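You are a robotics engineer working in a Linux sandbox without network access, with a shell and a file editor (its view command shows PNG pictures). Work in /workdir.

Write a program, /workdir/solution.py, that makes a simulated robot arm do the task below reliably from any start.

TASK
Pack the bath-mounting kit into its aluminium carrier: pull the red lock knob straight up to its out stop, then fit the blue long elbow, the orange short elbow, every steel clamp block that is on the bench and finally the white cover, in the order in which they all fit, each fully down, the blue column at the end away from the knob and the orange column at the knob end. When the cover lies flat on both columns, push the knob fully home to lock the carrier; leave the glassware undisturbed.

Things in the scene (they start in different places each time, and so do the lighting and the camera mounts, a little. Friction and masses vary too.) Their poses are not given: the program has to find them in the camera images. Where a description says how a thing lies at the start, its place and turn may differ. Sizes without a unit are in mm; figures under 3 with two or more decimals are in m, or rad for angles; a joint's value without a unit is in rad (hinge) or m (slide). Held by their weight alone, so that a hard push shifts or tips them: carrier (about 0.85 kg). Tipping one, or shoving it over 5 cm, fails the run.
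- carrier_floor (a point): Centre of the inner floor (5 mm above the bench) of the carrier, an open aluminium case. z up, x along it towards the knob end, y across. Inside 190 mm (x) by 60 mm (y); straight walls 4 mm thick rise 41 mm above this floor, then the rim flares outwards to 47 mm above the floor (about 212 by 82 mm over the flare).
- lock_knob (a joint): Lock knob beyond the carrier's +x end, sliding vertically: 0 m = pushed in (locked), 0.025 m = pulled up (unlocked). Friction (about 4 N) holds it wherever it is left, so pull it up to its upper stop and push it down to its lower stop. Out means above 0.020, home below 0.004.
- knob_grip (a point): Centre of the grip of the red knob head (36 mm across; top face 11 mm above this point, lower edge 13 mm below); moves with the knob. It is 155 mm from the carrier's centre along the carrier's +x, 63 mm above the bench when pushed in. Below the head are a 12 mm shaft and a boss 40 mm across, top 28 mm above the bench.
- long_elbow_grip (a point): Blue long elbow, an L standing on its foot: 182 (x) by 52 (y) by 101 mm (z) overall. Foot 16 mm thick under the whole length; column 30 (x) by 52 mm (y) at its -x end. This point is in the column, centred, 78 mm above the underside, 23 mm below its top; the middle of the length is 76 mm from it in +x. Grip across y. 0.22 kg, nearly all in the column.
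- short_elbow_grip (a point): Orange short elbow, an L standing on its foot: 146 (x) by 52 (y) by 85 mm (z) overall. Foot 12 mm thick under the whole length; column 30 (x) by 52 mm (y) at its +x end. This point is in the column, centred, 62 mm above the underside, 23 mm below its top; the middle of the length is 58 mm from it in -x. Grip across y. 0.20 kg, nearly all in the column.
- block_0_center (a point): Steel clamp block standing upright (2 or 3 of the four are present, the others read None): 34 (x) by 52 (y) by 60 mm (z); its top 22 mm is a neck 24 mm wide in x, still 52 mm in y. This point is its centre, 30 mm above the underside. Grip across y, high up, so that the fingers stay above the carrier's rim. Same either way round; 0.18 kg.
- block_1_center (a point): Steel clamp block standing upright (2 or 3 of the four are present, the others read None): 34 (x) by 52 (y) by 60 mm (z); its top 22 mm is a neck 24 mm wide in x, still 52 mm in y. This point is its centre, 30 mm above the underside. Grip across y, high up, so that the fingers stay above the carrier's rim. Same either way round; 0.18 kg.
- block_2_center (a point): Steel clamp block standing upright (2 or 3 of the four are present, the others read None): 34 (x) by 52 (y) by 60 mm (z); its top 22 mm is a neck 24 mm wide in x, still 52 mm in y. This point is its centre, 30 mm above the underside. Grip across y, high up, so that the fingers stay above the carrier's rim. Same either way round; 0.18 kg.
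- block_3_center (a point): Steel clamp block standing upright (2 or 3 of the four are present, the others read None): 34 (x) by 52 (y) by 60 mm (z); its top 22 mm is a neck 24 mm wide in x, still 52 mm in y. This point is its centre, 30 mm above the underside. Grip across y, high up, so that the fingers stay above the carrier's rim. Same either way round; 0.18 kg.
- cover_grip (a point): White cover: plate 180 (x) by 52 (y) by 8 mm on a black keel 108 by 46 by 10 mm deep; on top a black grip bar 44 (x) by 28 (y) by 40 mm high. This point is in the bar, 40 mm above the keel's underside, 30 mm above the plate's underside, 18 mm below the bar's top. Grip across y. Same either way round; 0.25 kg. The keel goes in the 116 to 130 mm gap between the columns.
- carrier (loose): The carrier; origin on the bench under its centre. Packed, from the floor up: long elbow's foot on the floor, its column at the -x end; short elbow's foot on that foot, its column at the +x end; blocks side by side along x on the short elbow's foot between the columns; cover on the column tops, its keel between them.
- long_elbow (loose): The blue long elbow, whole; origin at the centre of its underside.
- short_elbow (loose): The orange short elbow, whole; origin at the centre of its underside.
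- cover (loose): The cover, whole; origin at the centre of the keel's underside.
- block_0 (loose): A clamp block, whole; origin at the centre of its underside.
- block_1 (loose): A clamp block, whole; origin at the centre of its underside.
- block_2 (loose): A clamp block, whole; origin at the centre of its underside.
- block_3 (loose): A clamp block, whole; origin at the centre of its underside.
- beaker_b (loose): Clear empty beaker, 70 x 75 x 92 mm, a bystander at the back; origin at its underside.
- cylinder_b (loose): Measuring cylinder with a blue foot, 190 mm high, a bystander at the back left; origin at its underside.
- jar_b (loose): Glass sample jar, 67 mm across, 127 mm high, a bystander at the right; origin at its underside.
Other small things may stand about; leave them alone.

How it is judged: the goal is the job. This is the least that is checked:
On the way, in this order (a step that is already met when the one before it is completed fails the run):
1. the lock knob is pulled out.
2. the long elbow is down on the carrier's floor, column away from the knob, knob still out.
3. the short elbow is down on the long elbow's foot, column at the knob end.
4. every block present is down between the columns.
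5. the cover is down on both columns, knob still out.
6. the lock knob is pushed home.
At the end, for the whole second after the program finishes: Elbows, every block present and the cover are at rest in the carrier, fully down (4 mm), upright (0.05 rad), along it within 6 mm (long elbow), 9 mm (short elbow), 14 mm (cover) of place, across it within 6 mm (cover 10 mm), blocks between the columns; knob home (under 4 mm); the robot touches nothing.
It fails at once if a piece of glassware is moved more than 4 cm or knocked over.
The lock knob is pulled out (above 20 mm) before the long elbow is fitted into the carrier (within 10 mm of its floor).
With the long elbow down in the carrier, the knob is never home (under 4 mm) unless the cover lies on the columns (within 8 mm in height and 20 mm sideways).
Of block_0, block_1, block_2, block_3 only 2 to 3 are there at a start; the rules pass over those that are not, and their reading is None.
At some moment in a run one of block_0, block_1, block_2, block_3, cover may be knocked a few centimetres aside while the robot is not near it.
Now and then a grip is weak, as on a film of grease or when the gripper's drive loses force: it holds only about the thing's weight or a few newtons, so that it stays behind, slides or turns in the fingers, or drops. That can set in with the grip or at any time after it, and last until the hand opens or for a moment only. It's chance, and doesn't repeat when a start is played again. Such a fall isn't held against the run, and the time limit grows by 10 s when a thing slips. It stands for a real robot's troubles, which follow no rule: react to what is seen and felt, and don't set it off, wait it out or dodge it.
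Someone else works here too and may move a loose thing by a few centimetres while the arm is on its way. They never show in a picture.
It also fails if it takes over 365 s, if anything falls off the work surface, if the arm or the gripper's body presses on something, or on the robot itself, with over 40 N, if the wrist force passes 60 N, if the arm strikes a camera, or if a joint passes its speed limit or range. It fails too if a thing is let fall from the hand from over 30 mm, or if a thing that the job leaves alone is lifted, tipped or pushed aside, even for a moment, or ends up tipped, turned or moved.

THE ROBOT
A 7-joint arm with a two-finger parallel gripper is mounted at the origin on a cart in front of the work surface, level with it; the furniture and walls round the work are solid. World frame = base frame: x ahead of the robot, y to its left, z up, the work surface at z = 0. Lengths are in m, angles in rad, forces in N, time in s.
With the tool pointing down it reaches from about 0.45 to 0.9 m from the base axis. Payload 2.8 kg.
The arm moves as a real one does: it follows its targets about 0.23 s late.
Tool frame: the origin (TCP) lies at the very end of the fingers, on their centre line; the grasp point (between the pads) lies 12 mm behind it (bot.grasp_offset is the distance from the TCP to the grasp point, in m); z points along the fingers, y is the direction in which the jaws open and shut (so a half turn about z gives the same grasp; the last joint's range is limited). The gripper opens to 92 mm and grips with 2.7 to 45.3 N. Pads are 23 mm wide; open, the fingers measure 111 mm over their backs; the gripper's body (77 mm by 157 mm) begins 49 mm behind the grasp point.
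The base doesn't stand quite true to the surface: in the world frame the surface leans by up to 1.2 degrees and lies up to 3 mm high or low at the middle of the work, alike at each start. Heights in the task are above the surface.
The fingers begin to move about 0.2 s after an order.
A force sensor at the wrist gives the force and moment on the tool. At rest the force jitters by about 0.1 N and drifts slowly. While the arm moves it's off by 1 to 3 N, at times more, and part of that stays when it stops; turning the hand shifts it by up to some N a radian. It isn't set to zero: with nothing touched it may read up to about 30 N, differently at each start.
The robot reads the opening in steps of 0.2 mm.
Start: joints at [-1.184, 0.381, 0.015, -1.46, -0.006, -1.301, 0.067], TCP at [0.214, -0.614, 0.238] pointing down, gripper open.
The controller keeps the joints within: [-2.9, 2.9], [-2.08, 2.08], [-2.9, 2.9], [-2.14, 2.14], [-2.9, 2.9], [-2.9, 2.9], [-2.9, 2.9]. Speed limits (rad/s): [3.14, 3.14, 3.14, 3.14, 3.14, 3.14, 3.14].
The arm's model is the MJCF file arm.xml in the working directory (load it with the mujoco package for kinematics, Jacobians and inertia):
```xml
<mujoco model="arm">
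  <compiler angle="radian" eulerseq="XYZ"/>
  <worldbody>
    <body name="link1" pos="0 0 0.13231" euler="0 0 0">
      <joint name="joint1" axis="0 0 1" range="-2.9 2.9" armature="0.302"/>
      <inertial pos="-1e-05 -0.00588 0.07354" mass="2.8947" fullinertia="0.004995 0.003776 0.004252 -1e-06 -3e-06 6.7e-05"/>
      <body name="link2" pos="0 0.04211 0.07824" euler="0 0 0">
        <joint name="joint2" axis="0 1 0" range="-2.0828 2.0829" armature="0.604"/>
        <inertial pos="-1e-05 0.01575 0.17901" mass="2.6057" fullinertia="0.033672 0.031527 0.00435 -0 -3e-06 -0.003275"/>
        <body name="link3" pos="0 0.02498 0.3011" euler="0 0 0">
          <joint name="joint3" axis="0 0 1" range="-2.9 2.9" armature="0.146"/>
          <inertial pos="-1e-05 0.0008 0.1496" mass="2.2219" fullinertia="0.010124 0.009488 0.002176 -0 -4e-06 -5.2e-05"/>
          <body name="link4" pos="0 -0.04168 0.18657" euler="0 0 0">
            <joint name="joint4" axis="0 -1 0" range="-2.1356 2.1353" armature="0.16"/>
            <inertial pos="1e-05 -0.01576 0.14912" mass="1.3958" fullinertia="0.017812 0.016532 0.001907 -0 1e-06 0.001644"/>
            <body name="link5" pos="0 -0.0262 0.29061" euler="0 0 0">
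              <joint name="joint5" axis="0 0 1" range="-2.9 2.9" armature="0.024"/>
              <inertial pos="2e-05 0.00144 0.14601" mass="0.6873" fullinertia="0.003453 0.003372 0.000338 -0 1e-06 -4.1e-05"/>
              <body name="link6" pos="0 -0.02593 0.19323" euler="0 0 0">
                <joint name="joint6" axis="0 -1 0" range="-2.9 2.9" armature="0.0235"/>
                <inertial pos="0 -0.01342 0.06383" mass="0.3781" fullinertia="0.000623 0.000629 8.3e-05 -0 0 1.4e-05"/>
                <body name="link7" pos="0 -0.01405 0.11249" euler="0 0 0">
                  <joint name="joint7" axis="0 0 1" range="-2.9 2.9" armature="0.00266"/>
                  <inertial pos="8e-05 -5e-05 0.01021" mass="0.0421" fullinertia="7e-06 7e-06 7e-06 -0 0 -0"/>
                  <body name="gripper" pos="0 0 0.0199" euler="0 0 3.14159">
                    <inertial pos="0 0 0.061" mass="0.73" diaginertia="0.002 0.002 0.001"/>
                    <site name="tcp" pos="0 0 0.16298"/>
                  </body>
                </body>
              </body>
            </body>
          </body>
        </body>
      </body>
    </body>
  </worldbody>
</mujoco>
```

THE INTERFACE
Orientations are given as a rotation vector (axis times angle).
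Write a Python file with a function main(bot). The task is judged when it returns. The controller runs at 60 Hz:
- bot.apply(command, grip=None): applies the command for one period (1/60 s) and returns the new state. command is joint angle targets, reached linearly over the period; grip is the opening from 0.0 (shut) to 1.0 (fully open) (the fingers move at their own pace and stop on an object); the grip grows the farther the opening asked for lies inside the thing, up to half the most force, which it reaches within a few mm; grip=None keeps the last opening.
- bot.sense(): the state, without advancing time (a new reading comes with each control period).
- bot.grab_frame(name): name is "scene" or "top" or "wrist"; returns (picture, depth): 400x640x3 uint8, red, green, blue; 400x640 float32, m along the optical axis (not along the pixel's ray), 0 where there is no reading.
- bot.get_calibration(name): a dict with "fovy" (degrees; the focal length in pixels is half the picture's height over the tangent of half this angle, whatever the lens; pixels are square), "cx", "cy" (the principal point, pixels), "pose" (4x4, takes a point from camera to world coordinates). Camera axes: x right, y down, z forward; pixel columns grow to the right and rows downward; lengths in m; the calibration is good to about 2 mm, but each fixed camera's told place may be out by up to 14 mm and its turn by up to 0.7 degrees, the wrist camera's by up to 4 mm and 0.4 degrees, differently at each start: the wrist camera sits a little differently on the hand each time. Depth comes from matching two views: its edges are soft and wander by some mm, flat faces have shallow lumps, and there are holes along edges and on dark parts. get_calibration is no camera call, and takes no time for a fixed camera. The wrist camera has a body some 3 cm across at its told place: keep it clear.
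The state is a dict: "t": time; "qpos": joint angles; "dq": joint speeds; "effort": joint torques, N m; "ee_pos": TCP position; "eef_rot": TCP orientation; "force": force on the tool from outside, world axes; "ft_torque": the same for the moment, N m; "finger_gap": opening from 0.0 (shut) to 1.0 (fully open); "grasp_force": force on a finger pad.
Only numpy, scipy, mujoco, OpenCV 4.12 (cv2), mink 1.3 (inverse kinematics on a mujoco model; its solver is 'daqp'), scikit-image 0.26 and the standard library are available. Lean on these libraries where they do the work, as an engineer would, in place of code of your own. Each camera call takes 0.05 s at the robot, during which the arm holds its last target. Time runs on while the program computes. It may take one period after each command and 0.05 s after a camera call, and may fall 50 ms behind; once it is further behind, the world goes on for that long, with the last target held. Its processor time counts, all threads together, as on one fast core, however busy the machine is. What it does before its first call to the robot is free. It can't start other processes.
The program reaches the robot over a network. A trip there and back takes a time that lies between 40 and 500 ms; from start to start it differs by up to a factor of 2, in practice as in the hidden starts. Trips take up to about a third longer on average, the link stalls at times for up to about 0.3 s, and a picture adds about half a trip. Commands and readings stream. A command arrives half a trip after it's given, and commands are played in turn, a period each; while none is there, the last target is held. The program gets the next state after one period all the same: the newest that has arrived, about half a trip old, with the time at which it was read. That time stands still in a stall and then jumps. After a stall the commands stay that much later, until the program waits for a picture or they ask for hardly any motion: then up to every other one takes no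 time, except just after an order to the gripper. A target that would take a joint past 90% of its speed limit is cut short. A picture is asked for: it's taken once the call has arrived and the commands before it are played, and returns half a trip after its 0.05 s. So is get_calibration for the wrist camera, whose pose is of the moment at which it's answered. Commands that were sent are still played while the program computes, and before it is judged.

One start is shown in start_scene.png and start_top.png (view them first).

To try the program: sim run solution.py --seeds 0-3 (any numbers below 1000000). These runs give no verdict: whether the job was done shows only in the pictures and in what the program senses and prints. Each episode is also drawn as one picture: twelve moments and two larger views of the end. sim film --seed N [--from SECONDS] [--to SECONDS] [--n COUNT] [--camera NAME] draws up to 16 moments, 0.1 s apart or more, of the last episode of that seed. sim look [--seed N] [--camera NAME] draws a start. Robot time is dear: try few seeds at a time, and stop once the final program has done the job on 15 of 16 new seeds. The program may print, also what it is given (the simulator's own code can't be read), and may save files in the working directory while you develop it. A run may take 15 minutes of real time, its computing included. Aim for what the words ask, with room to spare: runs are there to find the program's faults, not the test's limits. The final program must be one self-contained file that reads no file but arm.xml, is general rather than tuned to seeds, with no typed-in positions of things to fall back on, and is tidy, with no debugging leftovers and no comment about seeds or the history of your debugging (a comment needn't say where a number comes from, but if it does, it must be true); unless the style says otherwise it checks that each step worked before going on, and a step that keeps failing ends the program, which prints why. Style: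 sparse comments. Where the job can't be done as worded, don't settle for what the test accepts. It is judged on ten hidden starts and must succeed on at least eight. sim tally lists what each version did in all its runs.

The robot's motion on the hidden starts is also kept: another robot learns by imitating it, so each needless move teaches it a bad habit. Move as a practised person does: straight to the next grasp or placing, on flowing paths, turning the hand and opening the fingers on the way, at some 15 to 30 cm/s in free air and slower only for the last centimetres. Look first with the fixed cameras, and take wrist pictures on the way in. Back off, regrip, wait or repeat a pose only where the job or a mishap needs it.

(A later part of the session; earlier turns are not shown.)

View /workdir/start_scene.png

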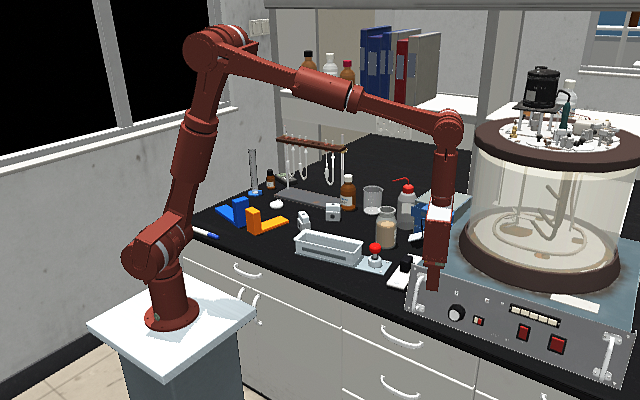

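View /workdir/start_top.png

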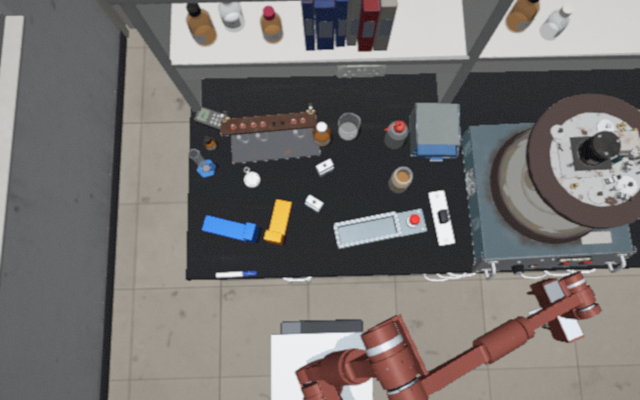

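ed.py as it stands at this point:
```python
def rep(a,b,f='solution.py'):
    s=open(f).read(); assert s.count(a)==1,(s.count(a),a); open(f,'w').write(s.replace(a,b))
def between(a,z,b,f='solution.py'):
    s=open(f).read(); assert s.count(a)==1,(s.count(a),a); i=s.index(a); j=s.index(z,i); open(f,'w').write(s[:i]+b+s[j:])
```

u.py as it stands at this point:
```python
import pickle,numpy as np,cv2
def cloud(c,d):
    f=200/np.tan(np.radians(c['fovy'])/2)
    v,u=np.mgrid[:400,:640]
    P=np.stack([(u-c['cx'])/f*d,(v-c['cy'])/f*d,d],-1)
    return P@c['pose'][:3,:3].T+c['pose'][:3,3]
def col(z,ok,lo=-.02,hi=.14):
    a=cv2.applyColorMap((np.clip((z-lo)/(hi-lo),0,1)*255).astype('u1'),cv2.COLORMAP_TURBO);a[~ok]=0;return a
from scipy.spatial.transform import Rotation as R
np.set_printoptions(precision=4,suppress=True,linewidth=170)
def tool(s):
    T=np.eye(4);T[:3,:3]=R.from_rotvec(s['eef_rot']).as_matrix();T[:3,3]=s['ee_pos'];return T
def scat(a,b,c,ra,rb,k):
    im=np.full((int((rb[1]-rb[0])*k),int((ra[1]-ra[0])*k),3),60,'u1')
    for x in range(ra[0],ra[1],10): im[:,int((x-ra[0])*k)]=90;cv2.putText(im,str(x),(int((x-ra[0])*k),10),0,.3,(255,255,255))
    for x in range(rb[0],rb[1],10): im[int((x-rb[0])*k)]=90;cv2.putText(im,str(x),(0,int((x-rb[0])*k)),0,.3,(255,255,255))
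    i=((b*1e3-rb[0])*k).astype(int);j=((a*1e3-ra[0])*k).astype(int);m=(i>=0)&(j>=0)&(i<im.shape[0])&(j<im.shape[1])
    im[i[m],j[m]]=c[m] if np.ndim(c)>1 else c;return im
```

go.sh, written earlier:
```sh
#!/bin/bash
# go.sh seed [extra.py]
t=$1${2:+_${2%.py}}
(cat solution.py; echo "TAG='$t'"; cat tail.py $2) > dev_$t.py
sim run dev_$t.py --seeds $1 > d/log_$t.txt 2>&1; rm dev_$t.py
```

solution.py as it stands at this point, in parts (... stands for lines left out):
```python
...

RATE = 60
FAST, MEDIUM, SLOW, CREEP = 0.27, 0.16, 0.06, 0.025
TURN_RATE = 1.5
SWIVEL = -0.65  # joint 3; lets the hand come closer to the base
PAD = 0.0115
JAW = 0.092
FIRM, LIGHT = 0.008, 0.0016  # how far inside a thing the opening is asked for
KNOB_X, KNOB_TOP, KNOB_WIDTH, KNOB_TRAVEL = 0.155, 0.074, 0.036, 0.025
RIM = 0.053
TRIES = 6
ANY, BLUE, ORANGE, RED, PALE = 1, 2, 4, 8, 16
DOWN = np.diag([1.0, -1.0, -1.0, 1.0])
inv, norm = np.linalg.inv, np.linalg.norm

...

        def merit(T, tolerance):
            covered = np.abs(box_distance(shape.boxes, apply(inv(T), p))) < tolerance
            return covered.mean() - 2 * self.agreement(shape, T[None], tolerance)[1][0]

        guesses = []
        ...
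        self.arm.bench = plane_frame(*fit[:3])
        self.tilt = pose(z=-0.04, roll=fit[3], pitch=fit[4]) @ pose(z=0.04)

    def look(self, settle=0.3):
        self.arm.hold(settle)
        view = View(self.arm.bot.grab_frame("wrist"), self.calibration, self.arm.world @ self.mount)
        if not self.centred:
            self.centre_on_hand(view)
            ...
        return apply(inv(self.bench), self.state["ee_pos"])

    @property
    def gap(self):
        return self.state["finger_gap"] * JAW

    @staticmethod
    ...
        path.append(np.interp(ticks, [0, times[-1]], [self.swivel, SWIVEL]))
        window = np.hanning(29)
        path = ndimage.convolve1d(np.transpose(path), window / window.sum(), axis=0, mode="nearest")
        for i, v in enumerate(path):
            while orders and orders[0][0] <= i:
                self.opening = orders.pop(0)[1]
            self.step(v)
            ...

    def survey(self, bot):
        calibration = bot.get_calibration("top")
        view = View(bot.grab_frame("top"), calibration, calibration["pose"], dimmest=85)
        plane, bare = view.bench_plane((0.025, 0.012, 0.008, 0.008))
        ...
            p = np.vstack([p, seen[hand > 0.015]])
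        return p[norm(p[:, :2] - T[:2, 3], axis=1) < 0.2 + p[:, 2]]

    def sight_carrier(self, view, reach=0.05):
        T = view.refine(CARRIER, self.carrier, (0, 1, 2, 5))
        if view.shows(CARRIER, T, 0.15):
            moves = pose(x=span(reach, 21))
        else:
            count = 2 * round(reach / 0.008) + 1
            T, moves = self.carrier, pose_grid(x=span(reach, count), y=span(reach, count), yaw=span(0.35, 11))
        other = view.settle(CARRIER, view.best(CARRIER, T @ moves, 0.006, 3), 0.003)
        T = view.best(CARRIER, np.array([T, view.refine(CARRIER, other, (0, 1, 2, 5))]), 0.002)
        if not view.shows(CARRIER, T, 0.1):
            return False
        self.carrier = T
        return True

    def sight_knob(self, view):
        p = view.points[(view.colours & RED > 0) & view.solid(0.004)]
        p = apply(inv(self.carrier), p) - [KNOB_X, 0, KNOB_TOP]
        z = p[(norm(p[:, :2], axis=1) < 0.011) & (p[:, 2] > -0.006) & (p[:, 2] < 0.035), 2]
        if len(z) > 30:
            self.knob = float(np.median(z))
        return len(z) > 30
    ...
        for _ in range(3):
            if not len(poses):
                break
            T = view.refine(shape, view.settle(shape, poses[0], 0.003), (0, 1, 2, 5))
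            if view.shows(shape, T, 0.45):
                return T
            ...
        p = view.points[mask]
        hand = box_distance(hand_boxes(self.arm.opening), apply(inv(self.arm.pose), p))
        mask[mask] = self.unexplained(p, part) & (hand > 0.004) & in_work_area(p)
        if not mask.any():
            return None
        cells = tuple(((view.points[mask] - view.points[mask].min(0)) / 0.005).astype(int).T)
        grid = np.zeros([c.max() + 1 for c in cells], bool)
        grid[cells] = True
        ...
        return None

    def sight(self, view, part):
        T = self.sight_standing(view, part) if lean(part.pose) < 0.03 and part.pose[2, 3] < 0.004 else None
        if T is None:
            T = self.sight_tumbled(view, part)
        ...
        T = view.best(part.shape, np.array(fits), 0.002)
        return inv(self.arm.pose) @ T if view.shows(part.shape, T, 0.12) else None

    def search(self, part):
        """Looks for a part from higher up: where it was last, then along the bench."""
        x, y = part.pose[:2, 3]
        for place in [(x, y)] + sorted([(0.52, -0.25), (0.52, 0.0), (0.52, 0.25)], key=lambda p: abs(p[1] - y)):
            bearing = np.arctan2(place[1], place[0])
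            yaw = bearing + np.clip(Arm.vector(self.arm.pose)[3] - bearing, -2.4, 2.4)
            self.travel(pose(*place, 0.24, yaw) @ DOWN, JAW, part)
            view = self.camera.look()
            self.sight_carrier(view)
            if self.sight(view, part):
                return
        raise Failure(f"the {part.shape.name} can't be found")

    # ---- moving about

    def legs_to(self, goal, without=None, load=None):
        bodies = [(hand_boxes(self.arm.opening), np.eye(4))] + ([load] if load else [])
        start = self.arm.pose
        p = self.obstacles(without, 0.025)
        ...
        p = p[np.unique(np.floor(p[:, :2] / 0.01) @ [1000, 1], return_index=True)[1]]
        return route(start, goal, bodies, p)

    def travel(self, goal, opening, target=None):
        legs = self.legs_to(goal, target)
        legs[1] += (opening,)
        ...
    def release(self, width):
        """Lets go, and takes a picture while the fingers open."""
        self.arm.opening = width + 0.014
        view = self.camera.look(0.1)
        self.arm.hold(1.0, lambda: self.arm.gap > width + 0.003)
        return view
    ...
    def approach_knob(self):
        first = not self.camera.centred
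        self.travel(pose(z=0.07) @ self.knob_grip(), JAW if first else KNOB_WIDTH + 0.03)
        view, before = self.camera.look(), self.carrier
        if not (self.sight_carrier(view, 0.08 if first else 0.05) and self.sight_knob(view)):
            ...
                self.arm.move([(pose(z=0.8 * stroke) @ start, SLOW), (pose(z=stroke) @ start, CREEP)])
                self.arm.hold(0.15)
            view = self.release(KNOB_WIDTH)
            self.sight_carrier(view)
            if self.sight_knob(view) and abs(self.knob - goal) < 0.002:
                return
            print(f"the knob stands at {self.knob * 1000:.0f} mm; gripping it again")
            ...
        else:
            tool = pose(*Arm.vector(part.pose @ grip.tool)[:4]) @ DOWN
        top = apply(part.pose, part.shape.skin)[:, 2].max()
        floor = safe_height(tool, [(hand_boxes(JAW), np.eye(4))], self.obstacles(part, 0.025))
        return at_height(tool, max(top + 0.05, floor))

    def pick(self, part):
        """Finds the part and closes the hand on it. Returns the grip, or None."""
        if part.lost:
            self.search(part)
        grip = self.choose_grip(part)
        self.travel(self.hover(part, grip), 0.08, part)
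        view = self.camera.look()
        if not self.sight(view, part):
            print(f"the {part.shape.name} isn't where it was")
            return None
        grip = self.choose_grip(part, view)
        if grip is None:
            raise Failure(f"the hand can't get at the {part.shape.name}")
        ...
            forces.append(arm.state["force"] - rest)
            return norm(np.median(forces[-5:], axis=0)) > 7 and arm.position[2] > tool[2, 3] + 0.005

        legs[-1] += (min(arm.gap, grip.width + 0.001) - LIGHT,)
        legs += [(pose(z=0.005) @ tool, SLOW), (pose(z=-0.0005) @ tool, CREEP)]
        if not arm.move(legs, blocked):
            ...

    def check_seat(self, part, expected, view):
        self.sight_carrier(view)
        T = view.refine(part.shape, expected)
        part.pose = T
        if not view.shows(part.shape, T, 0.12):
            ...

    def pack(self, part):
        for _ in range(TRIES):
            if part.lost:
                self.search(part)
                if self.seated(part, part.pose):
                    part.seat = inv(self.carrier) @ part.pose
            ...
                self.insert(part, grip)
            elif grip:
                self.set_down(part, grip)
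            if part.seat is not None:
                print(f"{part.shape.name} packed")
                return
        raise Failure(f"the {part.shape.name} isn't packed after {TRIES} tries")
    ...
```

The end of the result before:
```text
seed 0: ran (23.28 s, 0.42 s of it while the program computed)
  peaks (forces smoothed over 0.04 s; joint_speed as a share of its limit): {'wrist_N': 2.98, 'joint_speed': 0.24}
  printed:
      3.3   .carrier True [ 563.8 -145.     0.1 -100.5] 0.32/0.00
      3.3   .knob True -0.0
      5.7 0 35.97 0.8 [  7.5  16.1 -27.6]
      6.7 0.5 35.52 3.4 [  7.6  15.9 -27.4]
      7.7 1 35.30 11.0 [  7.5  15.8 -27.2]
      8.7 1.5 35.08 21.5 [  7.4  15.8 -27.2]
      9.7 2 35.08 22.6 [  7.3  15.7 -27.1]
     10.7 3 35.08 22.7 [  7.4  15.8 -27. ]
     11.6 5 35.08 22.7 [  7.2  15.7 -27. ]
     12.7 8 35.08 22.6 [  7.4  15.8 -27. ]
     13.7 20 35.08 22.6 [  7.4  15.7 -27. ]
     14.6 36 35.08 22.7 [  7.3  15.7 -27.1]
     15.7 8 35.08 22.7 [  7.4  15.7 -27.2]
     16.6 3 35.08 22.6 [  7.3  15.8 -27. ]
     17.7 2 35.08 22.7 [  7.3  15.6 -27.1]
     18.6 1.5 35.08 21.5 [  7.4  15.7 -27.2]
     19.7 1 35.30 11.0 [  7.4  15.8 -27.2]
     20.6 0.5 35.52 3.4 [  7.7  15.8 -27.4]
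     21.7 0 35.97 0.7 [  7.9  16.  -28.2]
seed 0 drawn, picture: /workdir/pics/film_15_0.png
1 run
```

```bash
cd /workdir; python - <<'E'
from ed import *
rep("FIRM, LIGHT = 0.008, 0.0016","FIRM, LIGHT = 0.008, 0.001")
rep("(min(arm.gap, grip.width + 0.001) - LIGHT,)","(arm.gap - 0.0001,)")
E
cat > plot.py <<'E'
import sys
from u import *
def load(t):
    f=open(f'd/r_{t}.pkl','rb');L=[]
    while 1:
        try:L+=pickle.load(f)
        except Exception:return L
if __name__=='__main__':
    L=load(sys.argv[1]);A=[l for l in L if l[0]=='apply'];t=np.array([a[3]['t'] for a in A])
    im=np.zeros((600,1920,3),'u1');X=lambda t_:(t_/t[-1]*1900).astype(int)
    def pl(y,y0,k,c): cv2.line(im,(0,y0),(1920,y0),(70,70,70));cv2.polylines(im,[np.c_[X(t),y0-np.array(y)*k].astype('i4')],False,c)
    for s in range(0,int(t[-1]),5): x=int(X(np.array(s)));cv2.line(im,(x,0),(x,600),(50,50,50));cv2.putText(im,str(s),(x,12),0,.4,(255,255,255))
    F=np.array([a[3]['force'] for a in A]);F-=F[0]
    for i,c in enumerate([(0,0,255),(0,255,0),(255,160,0)]): pl(F[:,i],220,5,c)
    pl([a[3]['grasp_force'] for a in A],420,4,(0,255,255));pl([a[3]['finger_gap']*92 for a in A],420,1.3,(255,0,255))
    P=np.array([a[3]['ee_pos'] for a in A]);pl(P[:,2],595,600,(255,255,255))
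    v=np.linalg.norm(P[6:]-P[:-6],axis=1)/np.maximum(t[6:]-t[:-6],.05);pl(np.r_[[0]*3,v,[0]*3],595,400,(0,160,255))
    fr=[];tt=0
    for l in L:
        if l[0]=='apply':tt=l[3]['t']
        if l[0]=='frame':
            f=cv2.resize(l[2][0][...,::-1],(384,240),interpolation=3);cv2.putText(f,'%.1f'%tt,(4,235),0,.6,(0,255,255),2);fr.append(f)
    a=int(sys.argv[2]) if len(sys.argv)>2 else 0
    fr=fr[a:a+25];fr+=[fr[0]*0]*(-len(fr)%5)
    cv2.imwrite('a.png',np.vstack([im]+[np.hstack(fr[i:i+5]) for i in range(0,len(fr),5)]))
E
time ./go.sh 0; cat d/log_0.txt; python plot.py 0
```

View /workdir/a.png

```text
seed 0: ran (42.84 s, 0.81 s of it while the program computed)
  peaks (forces smoothed over 0.04 s; joint_speed as a share of its limit): {'wrist_N': 7.31, 'joint_speed': 0.4}
  printed:
      3.3   .carrier True [ 563.8 -145.     0.1 -100.5] 0.32/0.00
      3.3   .knob True -0.0
      6.7   .carrier True [ 562.8 -146.7    0.6 -100.1] 0.19/0.00
      6.7   .knob True 24.8
      6.7 knob out
      9.9   .sight long elbow True [541.9 290.4   0.1  14.9   0.    0. ] 1.00/0.00
     14.8   .carrier True [ 560.3 -143.9   -1.3 -100.7] 0.34/0.00
     14.8   .held [ 0.3 -0.3  0.3 -0.3 -0.3 -0.2] 0.89/0.01
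     17.6   .carrier True [ 564.3 -120.8   -1.2 -100.3] 0.32/0.00
     17.6 the long elbow isn't down in its place
     17.6   .seat long elbow [22.7 -0.   4.8 -0.4 -0.1  0.1] 0.89/0.01
     18.9   .sight long elbow True [ 561.4 -142.9    6.3 -100.5    0.     0. ] 0.97/0.02
     22.4   .carrier True [ 562.  -141.3    0.5 -100.2] 0.35/0.00
     22.4   .held [ 0.6  0.3 -0.8 -0.2  0.1 -0.1] 0.89/0.01
     25.4   .carrier True [ 563.4 -129.5   -0.1 -100.3] 0.33/0.00
     25.4 the long elbow isn't down in its place
     25.4   .seat long elbow [11.6  0.5  5.2  0.1 -0.3 -0.1] 0.89/0.01
     26.6   .sight long elbow True [ 562.7 -139.6    5.9 -100.2    0.     0. ] 0.98/0.01
     30.5 the long elbow slipped out of the hand
     31.7   .carrier True [ 561.7 -143.7    1.3 -100.2] 0.60/0.00
     31.7   .sight long elbow True [ 560.3 -140.9    6.  -100.6    0.     0. ] 1.00/0.00
     31.7 long elbow packed
     34.6   .sight short elbow True [499.1 159.7  -0.9  44.7   0.    0. ] 0.77/0.04
     37.7 the short elbow slipped out of the hand
     39.0   .carrier True [ 559.9 -141.     0.8 -100.4] 0.27/0.00
     39.0   .sight short elbow True [498.8 161.3  13.1  43.4  -0.5 179.6] 0.61/0.00
     40.8   .sight short elbow True [498.7 158.2  10.7  43.1   0.1 179.9] 0.48/0.00
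     40.8 stopped: the hand can't get at the short elbow
seed 0 drawn, picture: /workdir/pics/film_16_0.png
1 run

real	1m22.616s
user	0m0.037s
sys	0m0.015s
```

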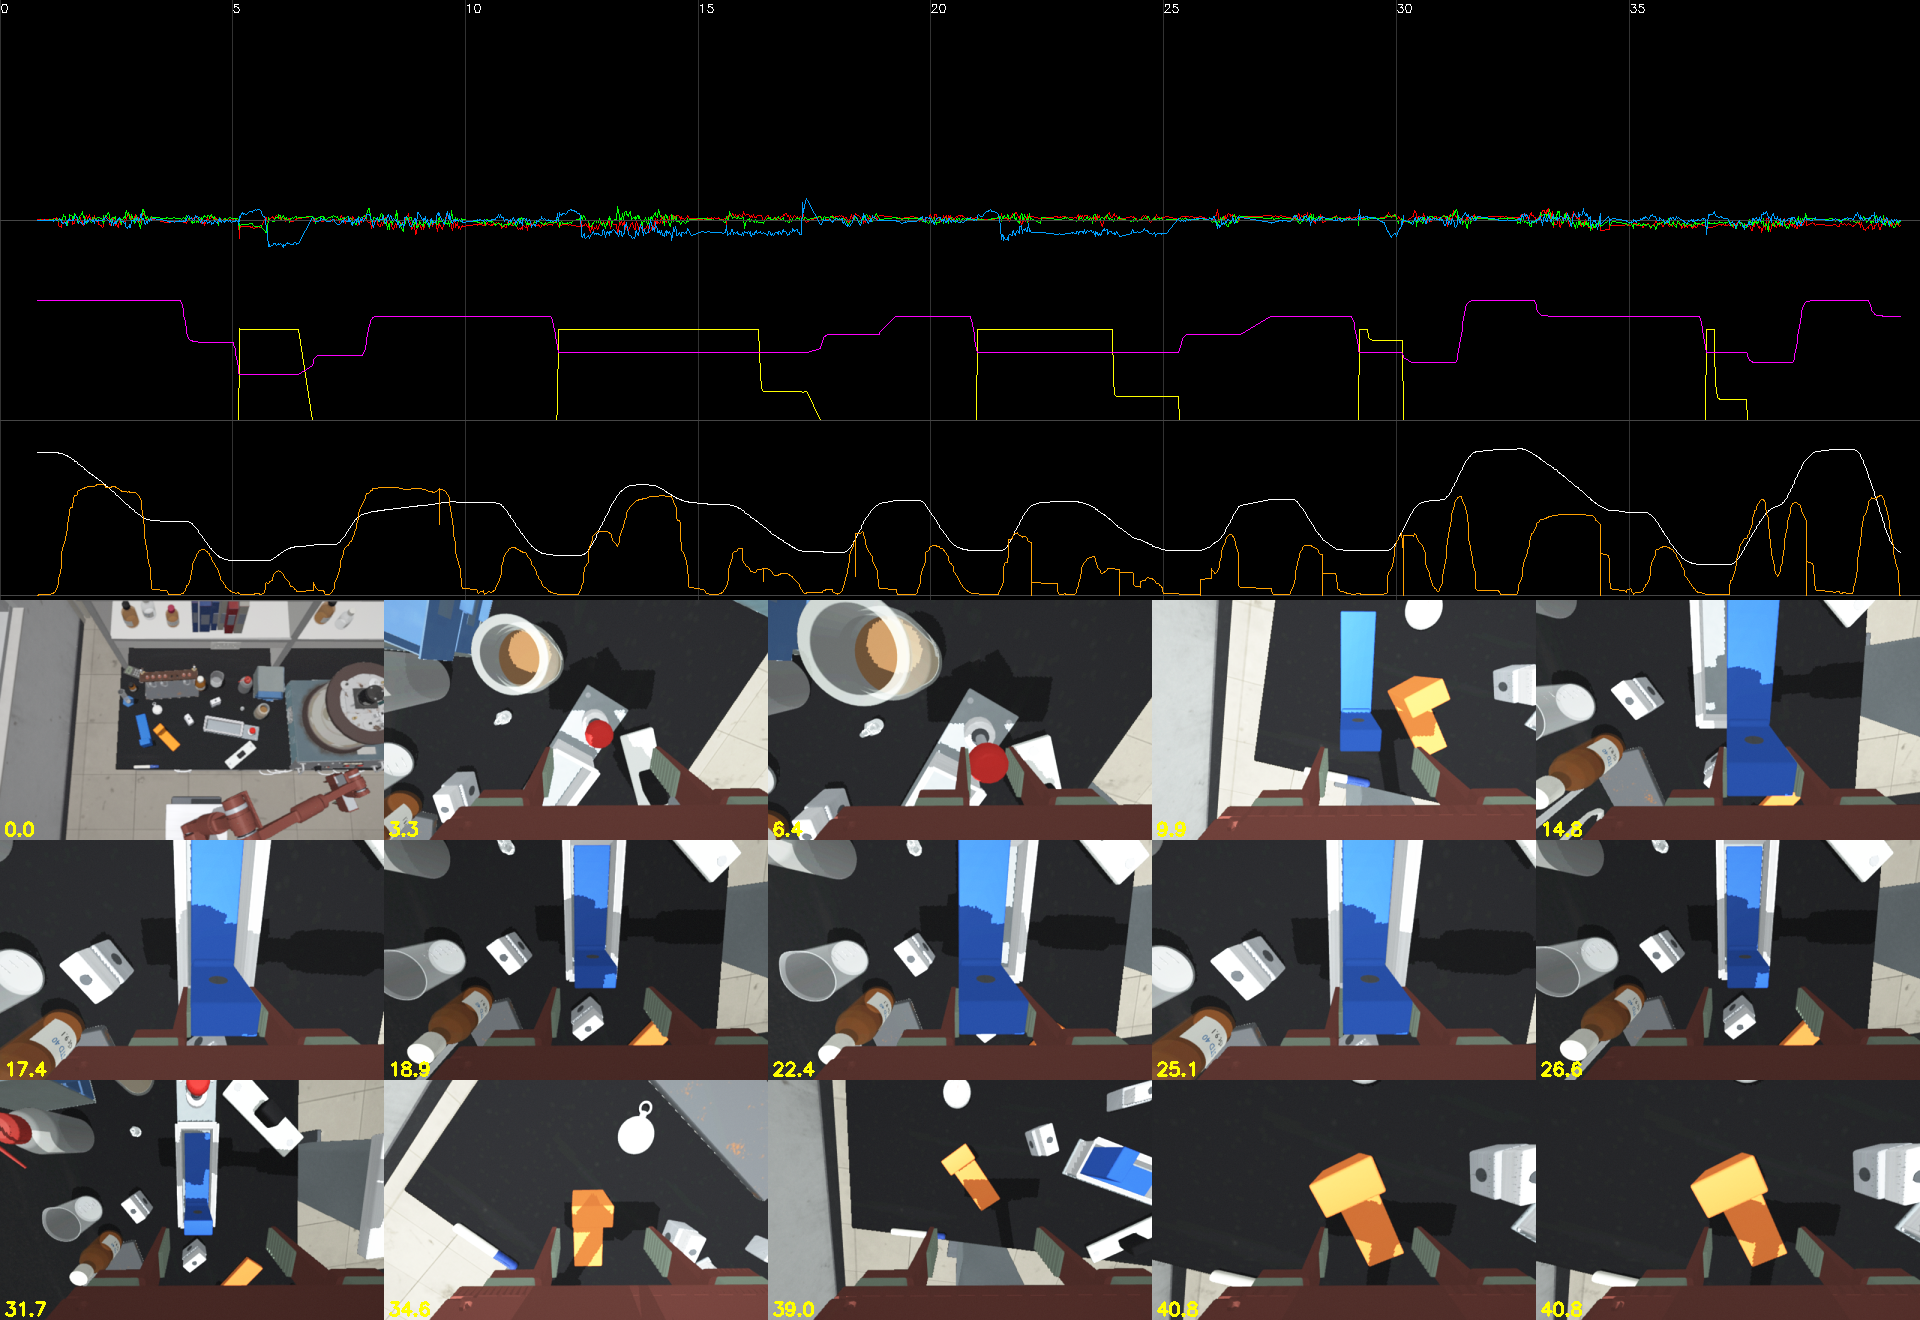

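```bash
cd /workdir; python - <<'E'
from ed import *
between("    def sight_carrier","    def sight_knob",'''    def sight_carrier(self, view, reach=0.05):
        """Refits the carrier; a place further off is believed only if it fits clearly better."""
        T = view.refine(CARRIER, self.carrier, UPRIGHT)
        if view.shows(CARRIER, T, 0.15):
            poses = T @ pose(x=span(reach, 31))
        else:
            count = 2 * round(reach / 0.008) + 1
            poses = self.carrier @ pose_grid(x=span(reach, count), y=span(reach, count), yaw=span(0.35, 11))
        other = view.best(CARRIER, poses, 0.005, 1 if len(poses) < 100 else 3)
        other = view.refine(CARRIER, view.settle(CARRIER, other, 0.003), UPRIGHT)
        match, miss = view.agreement(CARRIER, np.array([T, other]), 0.003)
        if miss[0] > miss[1] + 0.008 or match[1] > match[0] + 0.08:
            T = other
        if not view.shows(CARRIER, T, 0.1):
            return False
        self.carrier = T
        return True

''')
rep("view.settle(shape, poses[0], 0.003), (0, 1, 2, 5))","view.settle(shape, poses[0], 0.003), UPRIGHT)")
rep("DOWN = np.diag","UPRIGHT = (0, 1, 2, 5)  # the free axes of a standing thing: x, y, z and the turn about z\nDOWN = np.diag")
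rep('''        self.sight_carrier(view)
        T = view.refine(part.shape, expected)''','''        T = view.refine(part.shape, expected)''')
rep('''            self.sight_carrier(view)
            if self.sight_knob(view) and''','''            if self.sight_knob(view) and''')
between("    def look(self","        view = View(",'''    def look(self):
        self.arm.hold(1.5, lambda: self.arm.lag < 0.002)
''')
rep("self.camera.look(0.1)","self.camera.look()")
rep('''    @property
    def gap(self):''','''    @property
    def lag(self):
        turn = Rotation.from_rotvec(self.state["eef_rot"]).as_matrix() - self.world[:3, :3]
        return max(norm(self.state["ee_pos"] - self.world[:3, 3]), 0.1 * norm(turn))

    @property
    def gap(self):''')
rep('''        for i, v in enumerate(path):
''','''        path += LEAD * RATE * np.gradient(path, axis=0)
        for i, v in enumerate(path):
''')
rep("TURN_RATE = 1.5\n","TURN_RATE = 1.5\nLEAD = 0.08  # seconds of the arm's lag that the targets make up for\n")
rep('''            return covered.mean() - 2 *''','''            sunk = apply(T, shape.skin)[:, 2].min() < -2 * tolerance - 0.002
            return covered.mean() - sunk - 2 *''')
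between("        cells = tuple(","        blobs = [",'''        if part.shape is BLOCK:
            labels = ndimage.label(mask)[0]
        else:
            labels = ndimage.label(cv2.dilate(mask.astype(np.uint8), np.ones((15, 15), np.uint8)))[0] * mask
''')
rep('''        if part.shape is BLOCK:
            labels = ndimage.label(mask)[0]
        else:
            labels = ndimage.label(cv2.dilate(mask.astype(np.uint8), np.ones((15, 15), np.uint8)))[0] * mask
''','''        mask = ndimage.binary_opening(mask, iterations=2)
        bridge = np.ones((7, 7) if part.shape is BLOCK else (15, 15), np.uint8)
        labels = ndimage.label(cv2.dilate(mask.astype(np.uint8), bridge))[0] * mask
''')
rep('''        if not mask.any():
            return None
''','')
rep("T = self.sight_standing(view, part) if lean(part.pose) < 0.03 and part.pose[2, 3] < 0.004 else None","T = self.sight_standing(view, part)")
between("    def search(self","    # ---- moving",'''    def search(self, part):
        """Looks for a part where it was last, then from higher up and along the bench."""
        x, y, _ = apply(part.pose, np.array(part.shape.grip))
        x, y = np.array([x, y]) * max(1, 0.42 / np.hypot(x, y))
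        sweep = [(0.52, side, 0.26) for side in sorted((-0.22, 0.0, 0.22), key=lambda side: abs(side - y))]
        for place in [(x, y, max(part.shape.top + 0.05, self.arm.pose[2, 3])), (x, y, 0.26)] + sweep:
            bearing = np.arctan2(place[1], place[0])
            yaw = bearing + np.clip(Arm.vector(self.arm.pose)[3] - bearing, -2.55, 2.55)
            self.travel(self.raised(pose(*place, yaw) @ DOWN, part), 0.08, part)
            view = self.camera.look()
            if norm(self.carrier[:2, 3] - place[:2]) < 0.12:
                self.sight_carrier(view, 0.03)
            if self.sight(view, part):
                return view
        raise Failure(f"the {part.shape.name} can't be found")

''')
rep('''    def travel(self''','''    def raised(self, tool, target):
        floor = safe_height(tool, [(hand_boxes(0.08), np.eye(4))], self.obstacles(target, 0.025))
        return at_height(tool, max(tool[2, 3], floor))

    def travel(self''')
between("        floor = safe_height(tool, [(hand_boxes(JAW)","        grip = self.choose_grip(part, view)",'''        return self.raised(at_height(tool, top + 0.05), part)

    def find(self, part):
        """Brings the hand over the part. Returns a wrist picture that shows it, or None."""
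        view = self.search(part) if part.lost else None
        if view is not None and self.seated(part, part.pose):
            return view
        hover = self.hover(part, self.choose_grip(part))
        if view is None or norm(hover[:3, 3] - self.arm.pose[:3, 3]) > 0.07:
            self.travel(hover, 0.08, part)
            view = self.camera.look()
            if not self.sight(view, part):
                print(f"the {part.shape.name} isn't where it was")
                return None
        return view

    def grasp(self, part, view):
''')
between("            if part.lost:\n                self.search(part)\n                if self.seated","            if part.seat is not None:\n                print",'''            view = self.find(part)
            if view is None:
                continue
            if self.seated(part, part.pose):
                part.seat = inv(self.carrier) @ part.pose
            elif grip := self.grasp(part, view):
                (self.insert if grip.direct else self.set_down)(part, grip)
''')
rep("TRIES = 6","TRIES = 8")
E
time (for s in 0 1 2; do ./go.sh $s & done; wait); cat d/log_{0,1,2}.txt; python plot.py 2
```

View /workdir/a.png

```text
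seed 0: ran (64.69 s, 0.42 s of it while the program computed)
  peaks (forces smoothed over 0.04 s; joint_speed as a share of its limit): {'wrist_N': 10.01, 'joint_speed': 0.55}
  printed:
      3.2   .carrier True [ 563.2 -145.2   -0.  -100.4] 0.32/0.00
      3.2   .knob True 0.1
      6.7   .knob True 25.4
      6.7 knob out
      9.9   .sight long elbow True [542.  290.   -0.1  14.9   0.    0. ] 1.00/0.00
     14.8   .carrier True [ 560.  -144.4   -1.  -100.3] 0.33/0.00
     14.8   .held [ 0.2 -0.4  0.5 -0.3 -0.4 -0.1] 0.89/0.01
     17.5   .seat long elbow [-0.6  0.   4.8 -0.   0.   0. ] 0.89/0.01
     17.5 long elbow packed
     20.4   .sight short elbow True [498.2 160.2   0.1  44.5   0.    0. ] 0.80/0.03
     25.5   .carrier True [ 561.9 -144.3   -0.2 -100.3] 0.35/0.02
     25.5   .held [-0.2  0.   0.4  0.1 -0.5  0.1] 0.48/0.02
     29.1   .seat short elbow [17.7 -0.1 20.8 -0.2 -0.2  0. ] 0.44/0.01
     29.1 short elbow packed
     32.1   .sight block True [ 699.3 -104.     0.5   22.6    0.     0. ] 0.86/0.03
     36.1   .carrier True [ 561.  -143.6   -0.1  -99.9] 0.25/0.00
     36.1   .held [-0.1  1.2  0.1  0.4  0.1  0.3] 0.87/0.03
     38.9   .seat block [-26.9   0.6  32.5 179.8  -0.3  -0.4] 0.70/0.00
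     38.9 block packed
     40.8   .sight block True [598.7  41.3  -0.2 122.1   0.    0. ] 0.87/0.02
     44.8   .carrier True [ 560.7 -143.6    0.2 -100.4] 0.35/0.00
     44.8   .held [-0.5  0.4  0.8 -0.1 -0.4  0.5] 0.88/0.03
     48.0   .seat block [  25.2   -0.4   32.6 -179.5    0.4   -0.4] 0.83/0.08
     48.0 block packed
     50.7   .sight cover True [ 408.  -236.9    0.4  129.     0.     0. ] 0.84/0.06
     54.8   .carrier True [ 561.7 -143.1    0.4 -100.1] 0.25/0.00
     54.8   .held [-0.9 -0.1  0.6  0.  -0.   0.1] 0.63/0.03
     56.8   .seat cover [ -0.4   0.8  95.5 179.4   0.2   0.1] 0.62/0.03
     56.8 cover packed
     58.6   .carrier True [ 562.1 -144.2    0.1 -100.1] 0.23/0.00
     58.6   .knob True 25.0
     62.1   .knob True -0.2
     63.0 knob home: the kit is packed and locked
seed 0 drawn, picture: /workdir/pics/film_18_0.png
1 run
seed 1: ran (75.23 s, 0.5 s of it while the program computed)
  peaks (forces smoothed over 0.04 s; joint_speed as a share of its limit): {'wrist_N': 11.21, 'joint_speed': 0.49}; upsets: ['block_1 knocked at 44.6 s']
  printed:
      3.7   .carrier True [451.9 -39.4   0.1 -81. ] 0.46/0.01
      3.7   .knob True -0.3
      7.5   .knob True 25.2
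      7.5 knob out
     10.2   .sight long elbow True [472.4 187.3  -0.2 -19.4   0.    0. ] 0.99/0.00
     14.4   .carrier True [449.6 -40.6  -0.2 -80.9] 0.35/0.00
     14.4   .held [ 1.4 -0.3  0.4 -0.3 -0.2 -0.2] 0.90/0.00
     17.3   .seat long elbow [-0.3 -0.   4.7 -0.1 -0.2 -0.1] 0.90/0.00
     17.3 long elbow packed
     19.6   .sight short elbow True [ 574.  -253.7   -0.5   73.3    0.     0. ] 0.97/0.03
     22.8 the short elbow slipped out of the hand
     23.6   .sight short elbow True [ 571.5 -251.5   -0.3   73.1    0.     0. ] 0.96/0.03
     29.7   .carrier True [450.7 -39.3  -0.5 -81. ] 0.29/0.00
     29.7   .held [-2.2 -0.4  0.6 -0.1  0.1  0. ] 0.99/0.01
     33.2   .seat short elbow [17.8  0.  20.8  0.  -0.   0. ] 0.98/0.02
     33.2 short elbow packed
     35.3   .sight block True [ 683.9 -156.1   -0.4   74.2    0.     0. ] 0.83/0.05
     39.6   .carrier True [449.9 -39.5   0.1 -80.8] 0.35/0.00
     39.6   .held [ 0.7  0.5  0.3 -0.6 -0.3 -0.3] 0.88/0.01
     43.0   .seat block [ -26.4   -0.3   32.4 -179.1   -0.2   -0.3] 0.74/0.00
     43.0 block packed
     45.0   .sight block True [646.5  43.1  -0.8  39.7   0.    0. ] 0.89/0.00
     48.1 the block slipped out of the hand
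     48.8   .sight block True [644.7  43.2   0.1  38.9   0.    0. ] 0.86/0.02
     53.5   .carrier True [450.4 -41.2  -0.2 -80.6] 0.27/0.00
     53.5   .held [-1.1  0.2 -0.1 -0.1  0.4  0.9] 0.88/0.02
     56.9   .seat block [ 26.1   0.5  32.7 179.9  -0.1   0.7] 0.87/0.03
     56.9 block packed
     59.7   .sight cover True [505.9 363.1  -1.1  11.    0.    0. ] 0.85/0.04
     64.7   .carrier True [450.1 -41.2  -0.5 -81.1] 0.12/0.00
     64.7   .held [ 1.   0.5  0.9  0.   0.2 -0.2] 0.62/0.03
     66.9   .seat cover [  -0.4    0.    95.6 -180.     0.1   -0.3] 0.60/0.03
     66.9 cover packed
     68.8   .carrier True [450.5 -39.9   0.3 -80.8] 0.25/0.00
     68.8   .knob True 24.8
     72.5   .knob True -1.0
     73.4 knob home: the kit is packed and locked
seed 1 drawn, picture: /workdir/pics/film_19_1.png
1 run
seed 2: ran (84.7 s, 0.59 s of it while the program computed)
  peaks (forces smoothed over 0.04 s; joint_speed as a share of its limit): {'wrist_N': 6.57, 'joint_speed': 0.68}; upsets: ['long_elbow was moved 19 mm at 10.5 s', 'cover knocked at 55.0 s']
  printed:
      3.6   .carrier True [ 555.6 -120.4    0.   -98.7] 0.34/0.00
      3.6   .knob True 0.2
      7.4   .knob True 25.3
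      7.4 knob out
     11.1   .sight long elbow True [496.6 369.6   0.  173.3   0.    0. ] 0.78/0.07
     16.3   .carrier True [ 554.2 -119.    -0.4  -98.7] 0.44/0.00
     16.3   .held [-1.3  0.   0.6  0.   0.2  0.1] 0.50/0.01
     19.5   .seat long elbow [-0.8  0.   4.7  0.1  0.3  0.1] 0.45/0.00
     19.5 long elbow packed
     22.1   .sight short elbow True [ 519.3 -401.3   -0.     6.5    0.     0. ] 0.83/0.00
     27.5   .carrier True [ 555.2 -118.8   -0.3  -98.5] 0.36/0.01
     27.5   .held [-1.2  0.2  0.9 -0.2 -0.1  0.1] 0.41/0.00
     31.4   .seat short elbow [16.8 -0.  21.1  0.2  0.2  0.5] 0.39/0.00
     31.4 short elbow packed
     33.7   .sight block True [ 643.1 -191.4    0.2  148.5    0.     0. ] 0.87/0.02
     37.8   .carrier True [ 554.8 -119.    -0.2  -98.9] 0.39/0.01
     37.8   .held [-0.1  0.1  0.2 -0.  -0.1 -0.4] 0.87/0.03
     41.3   .seat block [ -39.9    1.6   32.8 -179.5   -0.    -0. ] 0.86/0.04
     41.3 block packed
     43.1   .sight block True [669.  -43.4  -0.2  91.6   0.    0. ] 0.78/0.08
     49.1   .held [-0.3  1.5  0.6  1.1  0.6  0.7] 0.83/0.01
     54.0   .sight block True [680.9 -58.7   0.2  88.9   0.    0. ] 0.87/0.03
     58.2   .carrier True [ 554.5 -119.5    0.2  -98.5] 0.39/0.00
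     58.2   .held [-0.7 -1.2  0.6  0.3 -0.5 -0.6] 0.88/0.02
     61.3   .seat block [  -1.    -0.3   32.6 -179.9    0.4   -0.1] 0.87/0.03
     61.3 block packed
     63.3   .sight block True [600.   70.8  -0.  148.8   0.    0. ] 0.88/0.02
     67.7   .carrier True [ 554.3 -119.8    0.1  -98.6] 0.37/0.00
     67.7   .held [-0.1 -0.4  0.4 -0.2 -0.2 -0.8] 0.89/0.02
     71.0   .seat block [  38.6    0.    32.8 -179.7    0.1    0.7] 0.42/0.04
     71.0 block packed
     73.4   .sight cover True [456.5 129.6   0.1  97.    0.    0. ] 0.76/0.08
     78.0   .carrier True [ 554.8 -118.7    0.6  -98.5] 0.31/0.00
     78.0   .held [-1.4 -0.3  0.5 -0.  -0.2  0.1] 0.58/0.03
     80.7   .seat cover [  -0.7    0.1   95.5 -179.3    0.9   -0.1] 0.60/0.02
     80.7 cover packed
     82.5   .carrier True [ 555.6 -119.4    0.1  -98.3] 0.27/0.00
     82.5   .knob False 25.3
     82.5 stopped: the wrist camera doesn't show the carrier and its knob
seed 2 drawn, picture: /workdir/pics/film_17_2.png
1 run

real	2m10.771s
user	0m0.100s
sys	0m0.059s
```

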